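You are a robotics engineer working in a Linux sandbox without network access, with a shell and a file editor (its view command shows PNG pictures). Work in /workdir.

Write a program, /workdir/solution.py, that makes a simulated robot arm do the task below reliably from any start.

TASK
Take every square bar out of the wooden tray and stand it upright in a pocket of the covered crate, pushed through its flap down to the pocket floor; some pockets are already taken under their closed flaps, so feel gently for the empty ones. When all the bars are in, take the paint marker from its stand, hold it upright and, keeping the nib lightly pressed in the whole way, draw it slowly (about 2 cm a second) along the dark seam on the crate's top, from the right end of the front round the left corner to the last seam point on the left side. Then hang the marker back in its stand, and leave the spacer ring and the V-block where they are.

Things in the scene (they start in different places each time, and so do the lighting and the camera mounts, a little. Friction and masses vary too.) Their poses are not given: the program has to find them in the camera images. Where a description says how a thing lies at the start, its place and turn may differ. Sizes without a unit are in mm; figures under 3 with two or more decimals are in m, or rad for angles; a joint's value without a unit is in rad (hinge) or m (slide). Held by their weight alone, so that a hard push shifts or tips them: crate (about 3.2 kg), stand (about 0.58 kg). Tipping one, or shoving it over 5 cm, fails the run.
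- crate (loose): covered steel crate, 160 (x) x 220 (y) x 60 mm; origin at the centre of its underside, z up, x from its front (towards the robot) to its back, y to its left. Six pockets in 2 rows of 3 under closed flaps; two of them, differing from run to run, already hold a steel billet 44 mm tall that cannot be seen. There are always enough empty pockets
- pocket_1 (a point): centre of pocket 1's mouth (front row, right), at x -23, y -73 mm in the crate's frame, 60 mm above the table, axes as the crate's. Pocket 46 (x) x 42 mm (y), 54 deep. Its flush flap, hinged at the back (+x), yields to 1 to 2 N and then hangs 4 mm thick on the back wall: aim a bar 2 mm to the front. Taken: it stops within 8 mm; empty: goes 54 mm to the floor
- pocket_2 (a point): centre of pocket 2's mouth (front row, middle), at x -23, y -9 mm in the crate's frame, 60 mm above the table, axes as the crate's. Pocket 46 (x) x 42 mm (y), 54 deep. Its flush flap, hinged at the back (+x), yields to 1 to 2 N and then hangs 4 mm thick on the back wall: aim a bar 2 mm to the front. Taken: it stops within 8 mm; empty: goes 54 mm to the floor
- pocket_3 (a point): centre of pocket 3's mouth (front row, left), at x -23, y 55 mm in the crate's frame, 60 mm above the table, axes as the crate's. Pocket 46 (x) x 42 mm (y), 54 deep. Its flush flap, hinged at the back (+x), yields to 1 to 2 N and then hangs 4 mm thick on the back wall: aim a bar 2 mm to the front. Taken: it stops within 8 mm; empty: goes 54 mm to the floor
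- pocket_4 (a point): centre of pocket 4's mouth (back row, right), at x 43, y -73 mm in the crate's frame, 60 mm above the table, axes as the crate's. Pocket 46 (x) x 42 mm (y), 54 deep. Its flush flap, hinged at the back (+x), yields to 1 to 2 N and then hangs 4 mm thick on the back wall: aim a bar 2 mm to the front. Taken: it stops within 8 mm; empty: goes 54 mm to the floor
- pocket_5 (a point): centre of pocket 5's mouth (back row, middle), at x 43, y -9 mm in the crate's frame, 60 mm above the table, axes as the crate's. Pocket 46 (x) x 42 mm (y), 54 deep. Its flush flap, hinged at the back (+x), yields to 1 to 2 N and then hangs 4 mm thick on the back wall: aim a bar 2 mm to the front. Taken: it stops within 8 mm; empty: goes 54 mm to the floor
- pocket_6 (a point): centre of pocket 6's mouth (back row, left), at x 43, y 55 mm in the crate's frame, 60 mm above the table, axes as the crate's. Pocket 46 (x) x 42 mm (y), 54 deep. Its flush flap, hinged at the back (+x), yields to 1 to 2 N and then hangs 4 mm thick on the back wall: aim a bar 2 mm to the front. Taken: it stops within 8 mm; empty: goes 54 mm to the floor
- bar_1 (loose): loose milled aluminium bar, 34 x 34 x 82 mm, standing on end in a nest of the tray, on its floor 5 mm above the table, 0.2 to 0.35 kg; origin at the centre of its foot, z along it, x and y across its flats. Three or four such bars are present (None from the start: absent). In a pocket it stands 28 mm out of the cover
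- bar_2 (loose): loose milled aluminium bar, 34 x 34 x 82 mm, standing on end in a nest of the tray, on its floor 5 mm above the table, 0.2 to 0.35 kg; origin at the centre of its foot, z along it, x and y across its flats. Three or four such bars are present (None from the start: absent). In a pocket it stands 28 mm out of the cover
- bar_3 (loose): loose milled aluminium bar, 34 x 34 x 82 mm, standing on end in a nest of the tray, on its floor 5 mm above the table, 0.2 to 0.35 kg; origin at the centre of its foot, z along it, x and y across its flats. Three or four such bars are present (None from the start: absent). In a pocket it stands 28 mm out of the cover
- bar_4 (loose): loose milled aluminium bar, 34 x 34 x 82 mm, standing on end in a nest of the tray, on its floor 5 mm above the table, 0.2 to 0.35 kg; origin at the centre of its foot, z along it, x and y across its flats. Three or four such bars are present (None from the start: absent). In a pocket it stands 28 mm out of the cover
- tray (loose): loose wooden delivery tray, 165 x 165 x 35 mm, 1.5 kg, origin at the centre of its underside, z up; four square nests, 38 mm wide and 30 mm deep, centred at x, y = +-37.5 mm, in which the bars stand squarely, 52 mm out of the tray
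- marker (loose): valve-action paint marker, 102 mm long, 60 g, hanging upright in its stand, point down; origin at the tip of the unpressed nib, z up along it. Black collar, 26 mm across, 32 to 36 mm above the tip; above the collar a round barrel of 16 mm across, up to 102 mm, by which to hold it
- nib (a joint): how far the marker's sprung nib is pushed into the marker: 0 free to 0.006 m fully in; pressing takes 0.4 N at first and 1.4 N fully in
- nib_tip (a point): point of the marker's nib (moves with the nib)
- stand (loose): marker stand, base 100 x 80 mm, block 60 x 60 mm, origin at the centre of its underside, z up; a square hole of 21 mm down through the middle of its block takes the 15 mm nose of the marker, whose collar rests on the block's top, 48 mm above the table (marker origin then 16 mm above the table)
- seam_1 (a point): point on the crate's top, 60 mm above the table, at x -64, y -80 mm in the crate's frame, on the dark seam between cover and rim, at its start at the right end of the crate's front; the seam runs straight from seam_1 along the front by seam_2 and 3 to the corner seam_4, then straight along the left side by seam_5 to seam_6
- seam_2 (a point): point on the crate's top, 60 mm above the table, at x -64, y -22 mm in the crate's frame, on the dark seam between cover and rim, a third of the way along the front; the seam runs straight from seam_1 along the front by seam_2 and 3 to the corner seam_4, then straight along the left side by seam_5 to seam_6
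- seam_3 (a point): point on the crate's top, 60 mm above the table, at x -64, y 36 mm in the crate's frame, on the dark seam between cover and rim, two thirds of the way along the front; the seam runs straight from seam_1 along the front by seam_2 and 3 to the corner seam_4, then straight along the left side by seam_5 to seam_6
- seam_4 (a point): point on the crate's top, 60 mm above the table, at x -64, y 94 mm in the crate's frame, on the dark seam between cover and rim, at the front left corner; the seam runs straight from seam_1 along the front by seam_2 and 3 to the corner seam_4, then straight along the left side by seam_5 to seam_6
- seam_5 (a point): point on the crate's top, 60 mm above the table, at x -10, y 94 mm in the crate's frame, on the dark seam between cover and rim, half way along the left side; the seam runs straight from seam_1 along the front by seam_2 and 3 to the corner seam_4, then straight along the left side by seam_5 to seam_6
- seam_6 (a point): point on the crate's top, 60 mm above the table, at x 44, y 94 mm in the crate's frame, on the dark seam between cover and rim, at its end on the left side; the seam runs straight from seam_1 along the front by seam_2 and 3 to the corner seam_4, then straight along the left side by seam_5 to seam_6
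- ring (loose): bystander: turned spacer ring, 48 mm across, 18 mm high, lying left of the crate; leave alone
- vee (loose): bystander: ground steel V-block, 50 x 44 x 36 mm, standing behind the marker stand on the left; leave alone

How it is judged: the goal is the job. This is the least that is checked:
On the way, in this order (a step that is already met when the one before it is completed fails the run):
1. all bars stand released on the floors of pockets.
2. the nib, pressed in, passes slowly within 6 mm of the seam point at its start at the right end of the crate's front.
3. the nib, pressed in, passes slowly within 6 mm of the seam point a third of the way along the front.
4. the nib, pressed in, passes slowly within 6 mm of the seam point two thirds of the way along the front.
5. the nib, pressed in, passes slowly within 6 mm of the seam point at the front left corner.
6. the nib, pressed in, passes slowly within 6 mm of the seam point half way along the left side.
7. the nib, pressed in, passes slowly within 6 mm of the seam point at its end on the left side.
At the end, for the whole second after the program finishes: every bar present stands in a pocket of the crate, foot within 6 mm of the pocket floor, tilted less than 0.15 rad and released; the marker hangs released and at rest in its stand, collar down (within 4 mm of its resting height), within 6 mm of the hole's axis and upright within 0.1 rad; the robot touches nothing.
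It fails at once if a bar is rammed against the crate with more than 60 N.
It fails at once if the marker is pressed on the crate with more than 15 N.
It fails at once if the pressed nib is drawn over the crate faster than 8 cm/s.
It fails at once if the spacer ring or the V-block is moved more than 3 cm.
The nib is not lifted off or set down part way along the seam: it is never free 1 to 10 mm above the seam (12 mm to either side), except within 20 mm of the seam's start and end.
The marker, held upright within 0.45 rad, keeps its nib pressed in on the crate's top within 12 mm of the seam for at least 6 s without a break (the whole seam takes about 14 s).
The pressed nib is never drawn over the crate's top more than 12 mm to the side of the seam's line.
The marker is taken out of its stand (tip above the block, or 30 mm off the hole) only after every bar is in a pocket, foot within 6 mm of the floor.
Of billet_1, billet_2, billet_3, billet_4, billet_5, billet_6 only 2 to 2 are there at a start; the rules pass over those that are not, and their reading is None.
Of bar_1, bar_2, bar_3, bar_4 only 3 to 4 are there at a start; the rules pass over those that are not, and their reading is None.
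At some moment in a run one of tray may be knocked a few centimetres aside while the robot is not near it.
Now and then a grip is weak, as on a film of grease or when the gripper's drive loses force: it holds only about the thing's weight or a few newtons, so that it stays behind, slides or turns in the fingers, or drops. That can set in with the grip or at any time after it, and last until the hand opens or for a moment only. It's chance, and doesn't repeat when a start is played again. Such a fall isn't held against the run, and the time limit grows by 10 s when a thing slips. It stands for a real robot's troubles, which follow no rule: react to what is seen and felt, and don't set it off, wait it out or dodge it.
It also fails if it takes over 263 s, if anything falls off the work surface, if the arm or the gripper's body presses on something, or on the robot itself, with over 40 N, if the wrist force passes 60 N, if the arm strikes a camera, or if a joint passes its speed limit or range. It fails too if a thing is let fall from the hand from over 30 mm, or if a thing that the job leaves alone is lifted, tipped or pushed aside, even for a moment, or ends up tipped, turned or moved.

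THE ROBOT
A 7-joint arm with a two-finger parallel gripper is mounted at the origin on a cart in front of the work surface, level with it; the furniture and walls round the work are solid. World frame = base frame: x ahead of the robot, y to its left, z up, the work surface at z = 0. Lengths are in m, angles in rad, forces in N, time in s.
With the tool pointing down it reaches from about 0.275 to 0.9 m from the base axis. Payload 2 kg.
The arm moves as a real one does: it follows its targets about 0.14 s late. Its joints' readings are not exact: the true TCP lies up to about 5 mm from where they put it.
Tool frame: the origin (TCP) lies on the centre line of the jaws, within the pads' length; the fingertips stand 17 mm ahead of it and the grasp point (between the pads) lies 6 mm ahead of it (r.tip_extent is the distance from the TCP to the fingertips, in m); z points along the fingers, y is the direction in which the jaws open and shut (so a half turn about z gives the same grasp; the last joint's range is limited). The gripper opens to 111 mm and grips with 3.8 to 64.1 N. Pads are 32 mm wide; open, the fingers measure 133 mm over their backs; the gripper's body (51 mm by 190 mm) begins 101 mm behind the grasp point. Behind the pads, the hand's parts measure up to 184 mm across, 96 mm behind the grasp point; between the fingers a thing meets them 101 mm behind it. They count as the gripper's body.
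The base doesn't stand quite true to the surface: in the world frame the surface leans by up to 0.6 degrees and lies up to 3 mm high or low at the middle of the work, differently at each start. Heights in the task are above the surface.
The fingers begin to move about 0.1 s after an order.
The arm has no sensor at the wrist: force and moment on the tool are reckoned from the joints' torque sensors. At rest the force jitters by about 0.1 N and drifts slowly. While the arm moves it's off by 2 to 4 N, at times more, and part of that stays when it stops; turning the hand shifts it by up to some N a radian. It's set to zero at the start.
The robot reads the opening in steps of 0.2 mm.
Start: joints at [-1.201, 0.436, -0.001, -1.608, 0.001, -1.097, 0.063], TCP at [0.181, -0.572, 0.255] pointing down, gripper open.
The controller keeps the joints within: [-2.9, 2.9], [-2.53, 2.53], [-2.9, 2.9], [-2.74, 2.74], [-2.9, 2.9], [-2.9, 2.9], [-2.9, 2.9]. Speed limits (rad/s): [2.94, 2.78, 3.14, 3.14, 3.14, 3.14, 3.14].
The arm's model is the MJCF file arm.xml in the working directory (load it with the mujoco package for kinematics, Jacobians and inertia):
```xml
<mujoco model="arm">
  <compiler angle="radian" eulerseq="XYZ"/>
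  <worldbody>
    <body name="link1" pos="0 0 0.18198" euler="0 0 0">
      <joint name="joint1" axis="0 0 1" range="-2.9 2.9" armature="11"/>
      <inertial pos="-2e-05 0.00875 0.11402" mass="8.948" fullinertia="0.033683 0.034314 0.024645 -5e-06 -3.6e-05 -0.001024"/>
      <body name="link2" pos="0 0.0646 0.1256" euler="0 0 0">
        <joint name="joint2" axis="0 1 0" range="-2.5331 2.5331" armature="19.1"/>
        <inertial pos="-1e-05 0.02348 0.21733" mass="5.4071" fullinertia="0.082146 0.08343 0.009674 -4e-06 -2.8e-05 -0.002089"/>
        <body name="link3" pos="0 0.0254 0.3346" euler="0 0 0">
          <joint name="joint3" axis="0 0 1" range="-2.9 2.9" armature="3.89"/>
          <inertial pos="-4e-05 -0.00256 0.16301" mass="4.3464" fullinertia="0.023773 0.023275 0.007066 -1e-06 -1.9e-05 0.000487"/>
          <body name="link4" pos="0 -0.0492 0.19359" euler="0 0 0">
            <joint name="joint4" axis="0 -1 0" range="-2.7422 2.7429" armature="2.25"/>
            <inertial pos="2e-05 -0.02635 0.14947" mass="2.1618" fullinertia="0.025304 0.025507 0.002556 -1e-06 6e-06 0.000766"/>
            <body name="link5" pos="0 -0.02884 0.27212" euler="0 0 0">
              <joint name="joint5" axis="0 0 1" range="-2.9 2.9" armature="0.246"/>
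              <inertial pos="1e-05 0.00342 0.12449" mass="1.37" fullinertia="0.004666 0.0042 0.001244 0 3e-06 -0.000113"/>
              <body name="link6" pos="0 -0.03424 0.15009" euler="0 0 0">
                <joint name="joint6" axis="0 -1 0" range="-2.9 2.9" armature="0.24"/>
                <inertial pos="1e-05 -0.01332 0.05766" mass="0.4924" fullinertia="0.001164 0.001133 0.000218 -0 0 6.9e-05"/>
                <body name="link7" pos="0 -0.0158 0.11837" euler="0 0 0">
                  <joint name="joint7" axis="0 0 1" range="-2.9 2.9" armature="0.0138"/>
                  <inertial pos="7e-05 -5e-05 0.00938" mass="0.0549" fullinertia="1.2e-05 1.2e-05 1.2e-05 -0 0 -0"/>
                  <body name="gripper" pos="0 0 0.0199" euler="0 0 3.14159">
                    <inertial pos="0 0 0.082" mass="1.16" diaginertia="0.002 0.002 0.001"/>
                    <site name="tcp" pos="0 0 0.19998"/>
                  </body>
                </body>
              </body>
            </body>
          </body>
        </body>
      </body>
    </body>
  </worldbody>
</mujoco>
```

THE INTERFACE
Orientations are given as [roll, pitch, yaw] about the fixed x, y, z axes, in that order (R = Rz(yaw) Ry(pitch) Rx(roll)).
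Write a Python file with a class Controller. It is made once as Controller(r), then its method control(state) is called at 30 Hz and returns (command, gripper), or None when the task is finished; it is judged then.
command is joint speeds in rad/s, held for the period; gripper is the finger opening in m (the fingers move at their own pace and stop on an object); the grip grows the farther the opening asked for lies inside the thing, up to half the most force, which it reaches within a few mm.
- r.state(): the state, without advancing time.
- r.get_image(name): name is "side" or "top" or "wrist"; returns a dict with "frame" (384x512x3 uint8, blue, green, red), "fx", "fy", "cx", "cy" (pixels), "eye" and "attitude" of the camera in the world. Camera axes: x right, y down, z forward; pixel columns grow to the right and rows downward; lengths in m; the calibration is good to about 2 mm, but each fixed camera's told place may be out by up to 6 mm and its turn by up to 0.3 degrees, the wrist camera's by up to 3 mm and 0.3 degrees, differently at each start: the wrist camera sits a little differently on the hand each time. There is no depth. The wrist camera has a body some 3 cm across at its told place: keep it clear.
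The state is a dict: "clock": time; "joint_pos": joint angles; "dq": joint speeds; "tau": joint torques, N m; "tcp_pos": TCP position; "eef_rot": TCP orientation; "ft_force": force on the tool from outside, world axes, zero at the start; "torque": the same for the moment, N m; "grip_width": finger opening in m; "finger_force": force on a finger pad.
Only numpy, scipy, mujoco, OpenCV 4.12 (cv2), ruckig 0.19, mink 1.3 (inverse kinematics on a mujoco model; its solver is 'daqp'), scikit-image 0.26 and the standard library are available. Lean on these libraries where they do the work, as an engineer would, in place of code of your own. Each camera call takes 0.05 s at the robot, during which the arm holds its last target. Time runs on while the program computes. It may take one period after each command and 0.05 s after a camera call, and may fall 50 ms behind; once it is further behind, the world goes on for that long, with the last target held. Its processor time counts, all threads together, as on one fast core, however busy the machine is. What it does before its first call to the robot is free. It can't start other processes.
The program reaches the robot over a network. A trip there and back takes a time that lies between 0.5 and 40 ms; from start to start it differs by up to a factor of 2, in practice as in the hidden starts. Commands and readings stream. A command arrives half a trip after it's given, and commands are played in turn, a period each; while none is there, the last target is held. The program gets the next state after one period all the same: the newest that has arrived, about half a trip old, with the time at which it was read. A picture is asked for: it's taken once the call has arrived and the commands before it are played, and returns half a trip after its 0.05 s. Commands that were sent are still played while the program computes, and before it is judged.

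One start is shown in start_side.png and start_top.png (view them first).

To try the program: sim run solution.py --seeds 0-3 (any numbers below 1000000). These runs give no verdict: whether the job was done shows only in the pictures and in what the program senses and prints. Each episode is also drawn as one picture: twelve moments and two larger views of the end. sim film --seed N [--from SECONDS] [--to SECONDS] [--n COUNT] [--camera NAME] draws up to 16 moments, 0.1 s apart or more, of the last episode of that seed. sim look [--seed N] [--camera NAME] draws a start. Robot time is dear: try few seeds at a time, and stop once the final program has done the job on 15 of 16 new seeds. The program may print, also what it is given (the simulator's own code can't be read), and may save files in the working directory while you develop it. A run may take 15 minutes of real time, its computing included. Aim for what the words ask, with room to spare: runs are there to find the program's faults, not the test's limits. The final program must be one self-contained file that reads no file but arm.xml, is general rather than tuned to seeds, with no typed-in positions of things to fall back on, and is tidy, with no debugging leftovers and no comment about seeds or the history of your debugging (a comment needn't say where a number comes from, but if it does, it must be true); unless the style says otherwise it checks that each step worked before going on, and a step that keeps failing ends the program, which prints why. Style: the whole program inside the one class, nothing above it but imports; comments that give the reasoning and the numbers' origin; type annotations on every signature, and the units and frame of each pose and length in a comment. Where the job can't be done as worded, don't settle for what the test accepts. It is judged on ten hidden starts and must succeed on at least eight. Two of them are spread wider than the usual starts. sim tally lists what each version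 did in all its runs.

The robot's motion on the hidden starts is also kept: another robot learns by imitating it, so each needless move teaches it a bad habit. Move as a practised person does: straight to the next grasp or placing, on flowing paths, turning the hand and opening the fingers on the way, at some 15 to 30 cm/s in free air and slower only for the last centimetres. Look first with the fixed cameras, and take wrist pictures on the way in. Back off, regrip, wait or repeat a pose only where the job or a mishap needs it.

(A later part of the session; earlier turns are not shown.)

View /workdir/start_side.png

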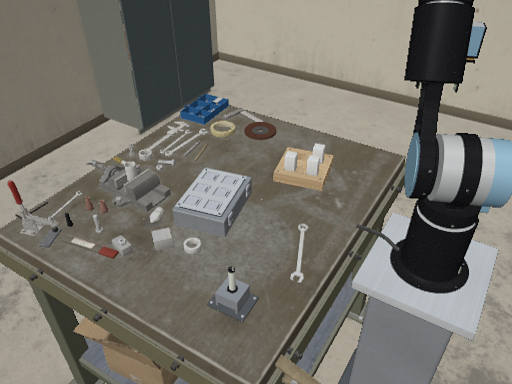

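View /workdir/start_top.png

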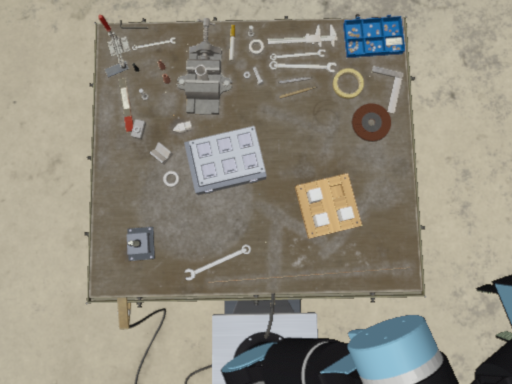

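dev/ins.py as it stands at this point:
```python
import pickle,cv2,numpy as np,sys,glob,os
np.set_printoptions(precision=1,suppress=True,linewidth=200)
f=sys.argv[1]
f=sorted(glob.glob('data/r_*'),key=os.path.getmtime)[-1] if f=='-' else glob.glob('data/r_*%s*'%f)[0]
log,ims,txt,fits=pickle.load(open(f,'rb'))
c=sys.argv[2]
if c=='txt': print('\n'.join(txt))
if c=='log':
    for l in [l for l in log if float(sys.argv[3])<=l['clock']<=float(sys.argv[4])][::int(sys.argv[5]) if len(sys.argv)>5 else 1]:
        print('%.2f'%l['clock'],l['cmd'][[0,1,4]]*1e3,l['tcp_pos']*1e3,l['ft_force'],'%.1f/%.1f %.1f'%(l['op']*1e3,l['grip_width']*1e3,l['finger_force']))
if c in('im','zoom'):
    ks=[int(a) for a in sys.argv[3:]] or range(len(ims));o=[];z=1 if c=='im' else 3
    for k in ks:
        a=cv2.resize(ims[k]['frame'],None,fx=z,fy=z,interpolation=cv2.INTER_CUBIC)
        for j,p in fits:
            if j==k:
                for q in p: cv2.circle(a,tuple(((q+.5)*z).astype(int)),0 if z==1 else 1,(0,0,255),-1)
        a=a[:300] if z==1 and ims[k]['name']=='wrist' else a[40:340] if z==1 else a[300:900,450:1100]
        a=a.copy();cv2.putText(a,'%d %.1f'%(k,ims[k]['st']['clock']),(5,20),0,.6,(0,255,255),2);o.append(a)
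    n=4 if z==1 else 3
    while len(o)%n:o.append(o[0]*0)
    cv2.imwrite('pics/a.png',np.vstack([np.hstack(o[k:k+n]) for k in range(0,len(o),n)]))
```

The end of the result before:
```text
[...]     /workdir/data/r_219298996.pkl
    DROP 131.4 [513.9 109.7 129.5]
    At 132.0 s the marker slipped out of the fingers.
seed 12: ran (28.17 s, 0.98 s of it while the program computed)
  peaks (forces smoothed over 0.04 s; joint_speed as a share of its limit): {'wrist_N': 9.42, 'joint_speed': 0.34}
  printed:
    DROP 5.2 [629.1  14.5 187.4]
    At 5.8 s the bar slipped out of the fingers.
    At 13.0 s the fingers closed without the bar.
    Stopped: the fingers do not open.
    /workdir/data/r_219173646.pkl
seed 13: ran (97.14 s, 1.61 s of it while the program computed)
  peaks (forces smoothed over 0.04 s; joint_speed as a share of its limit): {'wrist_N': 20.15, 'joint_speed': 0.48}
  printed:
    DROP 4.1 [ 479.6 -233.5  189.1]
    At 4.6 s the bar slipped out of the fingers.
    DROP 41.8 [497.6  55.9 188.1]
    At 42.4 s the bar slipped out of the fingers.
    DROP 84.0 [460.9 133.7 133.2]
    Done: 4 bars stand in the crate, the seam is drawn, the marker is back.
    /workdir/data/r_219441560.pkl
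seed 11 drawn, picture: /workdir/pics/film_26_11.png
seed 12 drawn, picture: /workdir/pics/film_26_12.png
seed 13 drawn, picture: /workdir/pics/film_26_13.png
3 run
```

```bash
cd /workdir; python dev/ins.py 173646 txt | awk '$1>5' | cut -c1-110 | grep -v search | awk '/q=0.[89]|q=1|press/'; python dev/ins.py 173646 im; cp pics/a.png pics/b.png;  python dev/ins.py 173646 log 22 28.2 6;  python dev/ins.py 441560 txt | awk '$1>4 && $1<40' | cut -c1-110 | awk '/q=0.9|q=1|press/'; python dev/ins.py 441560 txt | awk '$1>82' | cut -c1-190| grep -v crate_e; python - <<'E'
import pickle,numpy as np
log,ims,txt,fits=pickle.load(open('data/r_219298996.pkl','rb'));print(log[-1]['clock']);print('\n'.join(t[:120] for t in txt[-4:]))
for l in log[-25::2]: print('%.2f'%l['clock'],(l['cmd']*1e3).round(),(l['tcp_pos']*1e3).round(),l['ft_force'].round(1),l['grip_width'])
E
sim film --seed 11 --from 133 --to 147 --n 12 --camera wrist
```

View /workdir/pics/b.png

View /workdir/pics/film_26_11.png

```text
5.34 #6 fit ['crate_edges'] [587.5 -17.8  62.2   0.2  -0.7  -9.9] q=1.00 d=[-1.2  0.6 -1.4 -0.1 -0.4  0.1] han
6.70 #7 fit [] [618.8  -0.5  96.    1.1   4.1  84.8] q=0.83 d=[-0.7 -1.4 -0.2  1.1  4.1 -3.2] hand [-13.6 -32.
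11.97 #8 press [125.1 118.1] -> None
18.99 #10 press [89.9 82.9] -> None
20.89 #11 fit ['crate_edges'] [588.3 -17.7  62.7   0.3  -0.5  -9.9] q=0.96 d=[ 0.8  0.3  0.6  0.1  0.2 -0. ] h
21.68 #12 fit ['crate_edges'] [587.5 -17.9  62.2   0.2  -0.8  -9.9] q=0.95 d=[-0.7 -0.4 -0.5 -0.1 -0.2  0. ] h
23.39 #12 press [129.9] -> None
25.38 #13 press [92.9 87.9 79.9] -> 82.2
22.02 [637.3  29.2 140.5] [637.8  28.8 145.8] [-0.3  0.1 -2.9] 30.0/34.1 31.6
22.23 [637.3  29.2 138.9] [637.7  29.  140.6] [-0.5  0.3 -2.9] 30.0/34.1 31.6
22.43 [637.3  29.2 137.3] [638.1  29.2 139.6] [-0.3  0.7 -2.9] 30.0/34.1 31.6
22.62 [637.3  29.2 135.7] [637.9  29.2 137.5] [-0.5 -0.3 -3.4] 30.0/34.1 31.6
22.82 [637.3  29.2 134.1] [637.8  29.2 135.8] [-0.6 -0.4 -3.2] 30.0/34.1 31.6
23.02 [637.3  29.2 132.5] [637.8  29.2 134.2] [-0.9 -0.5 -3. ] 30.0/34.1 31.6
23.23 [637.3  29.2 130.9] [637.8  29.2 132.5] [-1.  -0.6 -3.4] 30.0/34.1 31.6
23.48 [637.3  29.2 128.7] [637.8  29.2 130.6] [-1.  -1.  -3.2] 30.0/34.1 31.6
23.68 [637.3  29.2 118.1] [638.3  29.3 127.5] [-0.3 -0.5 -2.8] 30.0/34.1 31.6
23.88 [637.3  29.2 107.1] [637.7  29.3 116.2] [ 0.1  0.1 -4. ] 30.0/34.1 31.6
24.07 [637.3  29.2  96.1] [637.7  29.2 105.1] [ 0.2  0.1 -4. ] 30.0/34.1 31.6
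24.27 [637.3  29.2  90.8] [637.7  29.2  95. ] [-0.6  0.5 -3.3] 30.0/34.1 31.6
24.48 [637.3  29.2  87.6] [637.8  29.2  90.4] [-0.4 -0.6 -2.7] 30.0/34.1 31.6
24.68 [637.3  29.2  86. ] [637.9  29.3  87.8] [ 0.  -0.  -2.3] 30.0/34.1 31.6
24.88 [637.3  29.2  84.4] [638.   29.2  86.2] [ 0.1  0.  -2.1] 30.0/34.1 31.6
25.07 [637.3  29.2  82.8] [637.8  29.2  84.4] [ 0.1 -0.  -2.6] 30.0/34.1 31.6
25.27 [637.3  29.2  81.2] [637.8  29.3  82.8] [-0.2 -0.1 -2.8] 30.0/34.1 31.6
25.48 [637.3  29.2  82. ] [637.9  29.2  82.2] [-2.6 -0.1 10.1] 44.0/34.1 33.8
25.68 [637.3  29.2  82.2] [638.   28.4  82.2] [-1.4 -3.9  5.3] 44.0/43.7 2.5
25.88 [637.3  29.2  82.2] [638.   28.4  82.2] [-1.5 -4.3  5.3] 44.0/43.9 2.6
26.07 [637.3  29.2  82.2] [638.1  28.4  82.3] [-1.6 -4.2  5.3] 44.0/43.9 2.6
26.27 [637.3  29.2  82.2] [638.   28.4  82.2] [-1.5 -4.4  5.2] 44.0/43.9 2.6
26.48 [637.3  29.2  82.2] [638.   28.4  82.2] [-1.5 -4.3  5.3] 44.0/43.9 2.6
26.68 [637.3  29.2  82.2] [638.1  28.4  82.2] [-1.5 -4.3  5.3] 44.0/43.9 2.6
26.88 [637.3  29.2  82.2] [638.   28.4  82.2] [-1.6 -4.4  5.3] 44.0/43.9 2.6
5.46 #5 fit [] [ 494.7 -120.5   34.9    0.3   -1.9   69.5] q=0.91 d=[ 0.9  1.2  0.9  0.3 -1.9 -2.5] hand [ -27
6.88 #6 fit [] [ 496.5 -119.    40.5    0.7   -4.3   69.2] q=0.97 d=[ 4.6  0.3  6.5  0.7 -4.3 -2.8] hand [ -26
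6.88 #6 fit [] [ 498.9 -115.2   48.5    2.3   37.7   75. ] q=0.91 d=[ 9.4 -0.9  3.1  0.3 -5.3  2.3] hand [ -24
17.55 #7 press [40. 33.] -> 40.2
22.38 #7 press [38.8] -> 55.9
25.38 #8 fit [] [ 441.4 -127.8   83.7   -1.1   -0.7   73.3] q=1.00 d=[-0.3 -0.1  1.6 -1.1 -0.7  3.3] hand [  2
26.25 #9 fit [] [ 441.  -127.9   83.2   -0.1   -1.1   73.4] q=1.00 d=[-0.3 -0.8  1.2 -0.1 -1.1  3.4] hand [  1
29.79 #9 press [85.2 78.2] -> None
31.69 #10 fit ['bar.held_edges'] [505.4 -12.7 185.2   0.    0.3  30.4] q=0.91 d=[-1.4  0.3 -2.1  0.   0.8 -0. 
31.69 #10 fit ['crate_edges'] [511.7  33.1  61.5   0.2   0.1  -7.6] q=0.99 d=[-4.4 -5.3  1.5  0.2  0.1 -0.8] h
32.44 #11 fit ['bar.held_edges'] [556.9  80.4 183.3   0.1   0.   -6.4] q=0.94 d=[-0.  -0.  -0.2 -0.  -0.  -0. 
32.44 #11 fit ['crate_edges'] [510.5  34.3  60.2   0.2  -0.1  -7.6] q=0.96 d=[-1.3  1.1 -1.3 -0.  -0.2  0. ] h
34.33 #11 press [129.8] -> None
35.94 #12 press [92.6 87.6 79.6] -> 84.8
36.11 #13 fit ['bar.top'] [558.   83.2   4.7   0.    0.4  -7.6] q=0.93 d=[-1.3 -0.4 -1.   0.   0.5 -0. ] hand 
38.55 #15 fit ['bar.top'] [ 529.8 -329.5    5.1   -0.    -0.    -8.5] q=1.00 d=[-0.2  1.  -0.  -0.  -0.  -0.1]
82.03 #47 fit ['marker.held_edges'] [456.1  96.6 130.7   0.    0.8  -7.5] q=1.00 d=[ 0.1  0.2 -2.6 -0.   0.9  0. ] hand [ 0.1  0.2 -2.6 -0.   0.9  0. ]
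83.08 #48 fit ['marker.held_edges'] [458.7 116.4 130.6   0.    0.8  -7.5] q=1.00 d=[ 0.1  0.2 -2.6 -0.   0.9  0. ] hand [ 0.1  0.2 -2.6 -0.   0.9  0. ]
83.92 #49 fit ['marker.held_edges'] [461.  132.6 131.2   0.    0.8  -7.5] q=0.97 d=[ 0.3  0.2 -2.  -0.   0.8  0. ] hand [ 0.3  0.2 -2.  -0.   0.8  0. ]
84.98 #50 fit ['marker.held_edges'] [476.5 131.8 133.2   0.    1.7  -7.5] q=0.69 d=[-0.5  0.  -0.4  0.   1.8 -0. ] hand [-0.5  0.  -0.4  0.   1.8 -0. ]
84.98 #50 fit ['marker.held_edges'] [474.9 132.2 145.2   0.   -5.   -7.5] q=0.38 d=[-0.7  0.1 11.8 -0.   1.9  0. ] hand [-2.1  0.1 11.6 -0.  -5.   0. ]
84.98 #50 fit ['marker.held_edges'] [476.8 131.8 124.    0.    5.5  -7.5] q=0.69 d=[ 0.9 -0.1 -9.5 -0.  -1.4 -0. ] hand [-0.2 -0.1 -9.5 -0.   5.5 -0. ]
84.98 #50 fit ['marker.held_edges'] [472.9 132.6 147.3   0.   -8.9  -7.5] q=0.41 d=[-0.6  0.2 14.3 -0.   5.5  0. ] hand [-4.1  0.2 13.7 -0.  -8.9  0. ]
84.98 #50 fit ['marker.held_edges'] [482.5 131.2 131.2   0.   11.1  -7.5] q=0.90 d=[ 6.   0.1 -0.9 -0.  -3.2 -0. ] hand [ 5.6  0.1 -2.3 -0.  11.1 -0. ]
86.03 #51 fit ['marker.held_edges'] [488.9 130.1 114.7   0.   -2.2  -7.6] q=0.67 d=[  0.9  -0.5 -18.7  -0.   -2.2  -0. ] hand [ -8.   -0.4 -19.7  -0.   -2.2  -0. ]
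86.03 #51 fit ['marker.held_edges'] [489.  130.3 124.5   0.   -5.9  -7.6] q=0.79 d=[-0.1 -0.2 -7.9  0.   1.  -0. ] hand [-7.9 -0.1 -9.8  0.  -5.9 -0. ]
87.08 #52 fit ['marker.held_edges'] [515.1 127.5 140.3   0.   -0.6  -7.6] q=0.67 d=[-1.4  0.3 11.1 -0.  -0.6 -0. ] hand [-1.7  0.2  1.7 -0.  -0.6 -0. ]
87.08 #52 fit ['marker.held_edges'] [514.7 127.4 144.5   0.   -2.7  -7.6] q=0.51 d=[-1.   0.2 15.6  0.   4.2 -0. ] hand [-2.   0.1  5.9  0.  -2.7 -0. ]
87.08 #52 fit ['marker.held_edges'] [515.1 127.1 127.2   0.    4.   -7.6] q=0.69 d=[-0.  -0.1 -2.1  0.  -2.8  0. ] hand [ -1.6  -0.2 -11.4   0.    4.1   0. ]
87.08 #52 fit ['marker.held_edges'] [509.  127.  164.9   0.  -10.3  -7.6] q=0.46 d=[-0.6 -1.  36.9 -0.   4.1  0. ] hand [ -7.6  -1.1  26.4  -0.  -10.2   0. ]
87.08 #52 fit ['marker.held_edges'] [519.7 126.5 128.7   0.   10.3  -7.6] q=0.44 d=[ 5.6 -0.1  0.6  0.  -4.   0. ] hand [ 3.  -0.2 -9.9  0.  10.3  0. ]
87.08 #52 fit ['marker.held_edges'] [508.3 128.4 156.2   0.  -17.9  -7.6] q=0.33 d=[-0.7  0.3 29.  -0.   5.1  0. ] hand [ -8.5   0.2  17.6  -0.  -17.8   0. ]
87.08 #52 fit ['marker.held_edges'] [509.4 128.6 125.6   0.   37.9  -7.6] q=0.18 d=[-1.5  0.6 -5.4  0.  15.1 -0. ] hand [ -7.4   0.5 -13.    0.   38.   -0. ]
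88.13 #53 fit ['marker.held_edges'] [530.3 125.  122.5   0.    0.7  -7.6] q=0.77 d=[ 0.6 -0.4 -9.6  0.   0.7 -0. ] hand [ -6.3  -0.5 -20.8   0.    0.7  -0. ]
89.18 #54 fit ['marker.held_edges'] [549.3 123.2 126.4   0.   -0.4  -7.6] q=0.64 d=[ 0.1  0.  -0.3  0.  -0.4  0. ] hand [ -7.2  -0.5 -21.2   0.   -0.4   0. ]
89.18 #54 fit ['marker.held_edges'] [549.3 123.6 138.8   0.   -5.3  -7.6] q=0.64 d=[-1.   0.4 13.   0.   1.6 -0. ] hand [-7.2 -0.1 -8.8  0.  -5.3 -0. ]
89.18 #54 fit ['marker.held_edges'] [547.  123.3 138.    0.    7.1  -7.6] q=0.23 d=[-1.  -0.2 10.2 -0.   0.3  0. ] hand [-9.5 -0.7 -9.5 -0.   7.2  0. ]
89.18 #54 fit ['marker.held_edges'] [547.  123.9 152.    0.  -14.3  -7.6] q=0.36 d=[-0.9  0.5 27.5  0.   0.1 -0. ] hand [ -9.6  -0.1   4.4   0.  -14.2  -0. ]
89.18 #54 fit ['marker.held_edges'] [544.2 123.1 128.9   0.    7.   -7.6] q=0.26 d=[ 0.1 -0.7 -0.3 -0.  -7.3 -0. ] hand [-12.2  -1.2 -18.7  -0.    7.1  -0. ]
89.18 #54 fit ['marker.held_edges'] [554.7 122.5 132.8   0.  -24.6  -7.6] q=0.08 d=[-0.1  0.1  7.9 -0.  -1.6 -0. ] hand [ -1.8  -0.5 -14.8  -0.  -24.5  -0. ]
89.18 #54 fit ['marker.held_edges'] [534.2 125.3 124.4   0.   27.6  -7.6] q=0.10 d=[-4.4  0.2 -9.2  0.   4.7 -0. ] hand [-22.5  -0.4 -23.1   0.   27.6  -0. ]
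91.57 #55 fit ['marker.held_edges'] [420.  327.4 164.6   0.2   0.3  -7.1] q=0.67 d=[ 0.7 -0.1 -1.1  0.   0.5 -0. ] hand [ -6.5  -0.6 -21.9   0.    0.5  -0. ]
91.57 #55 fit ['marker.held_edges'] [419.5 328.  178.5   0.2  -6.   -7.2] q=0.72 d=[-0.8  0.4 13.7 -0.   1.   0. ] hand [-7.1 -0.1 -8.1 -0.  -5.9  0. ]
91.57 #55 fit ['marker.held_edges'] [418.6 325.8 193.3   0.2   5.4  -7.1] q=0.36 d=[-1.2 -1.8 26.6 -0.  -1.3 -0. ] hand [-7.7 -2.3  6.8 -0.   5.6 -0. ]
91.57 #55 fit ['marker.held_edges'] [421.9 328.2 174.4   0.2 -15.4  -7.2] q=0.31 d=[-0.3  0.9 10.2 -0.  -0.9 -0. ] hand [ -4.7   0.4 -12.1  -0.  -15.2  -0. ]
91.57 #55 fit ['marker.held_edges'] [414.4 329.2 167.7   0.2  18.3  -7.1] q=0.26 d=[-0.   0.9 -0.5  0.   4.1 -0. ] hand [-12.3   0.4 -18.9   0.   18.5  -0. ]
91.57 #55 fit ['marker.held_edges'] [422.6 328.2 176.4   0.2 -15.1  -7.2] q=0.33 d=[-0.5  1.  13.   0.   8.  -0. ] hand [ -4.1   0.4 -10.2   0.  -15.   -0. ]
91.57 #55 fit ['marker.held_edges'] [405.9 329.7 164.1   0.2  30.1  -7. ] q=0.10 d=[-3.2  0.4 -7.9  0.   7.4 -0. ] hand [-20.9  -0.1 -22.4   0.   30.3  -0. ]
91.57 #55 fit ['stand_edges'] [417.6 328.2   4.2   0.   -0.   13.3] q=1.00 d=[-0.   0.2  0.3  0.  -0.   0.1] hand [  -9.5   -0.7 -182.3   -0.1    0.2   20.4]
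94.83 #55 press [120.5 107.5  97.5] -> None
95.72 #56 fit ['stand_edges'] [417.7 328.2   4.3   0.   -0.   13.3] q=0.90 d=[ 0.1 -0.   0.1  0.  -0.  -0. ] hand [   6.7   -2.3 -158.7   -2.3   -5.2   20.9]
95.72 #56 fit ['marker.held_edges'] [419.7 328.2  95.3   0.5   0.6  -7.5] q=1.00 d=[ 2.   0.3 -0.   0.5  0.6 -0. ] hand [ -0.2  -1.5 -68.    0.2  -5.1  -0. ]
58.3583
43.02 #23 search [] 0.61 [418.2 105.9  91.9   0.    0.   48. ]
43.02 #23 fit [] [414.2 100.1  47.    0.2   0.5  45.5] q=0.84 d=[ -7.   -0.9 -44.9   0.2   0.5  -2.5] hand [  23.8    3.
53.89 #23 press [32.5 25.5] -> None
58.33 #23 press [11.2] -> 26.2
57.56 [ 380. -135. 1229.    0.   33.] [ 379. -134.   35.] [ 0.2  2.  -1.9] 0.03392
57.62 [ 380. -135. 1229.    0.   32.] [ 381. -135.   34.] [ 0.6  2.1 -1.3] 0.03392
57.69 [ 380. -135. 1229.    0.   31.] [ 381. -135.   34.] [ 0.3  2.1 -1.9] 0.03392
57.76 [ 380. -135. 1229.    0.   31.] [ 382. -135.   34.] [ 0.3  2.6 -2.1] 0.03392
57.83 [ 380. -135. 1229.    0.   30.] [ 382. -135.   33.] [ 0.5  2.5 -1.9] 0.03392
57.89 [ 380. -135. 1229.    0.   29.] [ 381. -135.   32.] [ 0.7  2.8 -1.8] 0.03392
57.96 [ 380. -135. 1229.    0.   28.] [ 381. -135.   31.] [ 0.7  2.7 -2.1] 0.03392
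58.02 [ 380. -135. 1229.    0.   27.] [ 381. -135.   30.] [ 0.9  3.  -1.9] 0.03392
58.09 [ 380. -135. 1229.    0.   27.] [ 381. -135.   29.] [ 1.   2.7 -2.2] 0.03392
58.16 [ 380. -135. 1229.    0.   26.] [ 381. -135.   28.] [ 1.   2.8 -2.3] 0.03392
58.23 [ 380. -135. 1229.    0.   25.] [ 381. -135.   27.] [ 1.2  2.6 -2.4] 0.03392
58.29 [ 380. -135. 1229.    0.   24.] [ 381. -135.   26.] [ 1.4  2.8 -2.1] 0.03392
58.36 [ 380. -135. 1229.    0.   24.] [ 381. -135.   26.] [-1.7  4.5 45.9] 0.03392
picture: /workdir/pics/part_3_11.png
```

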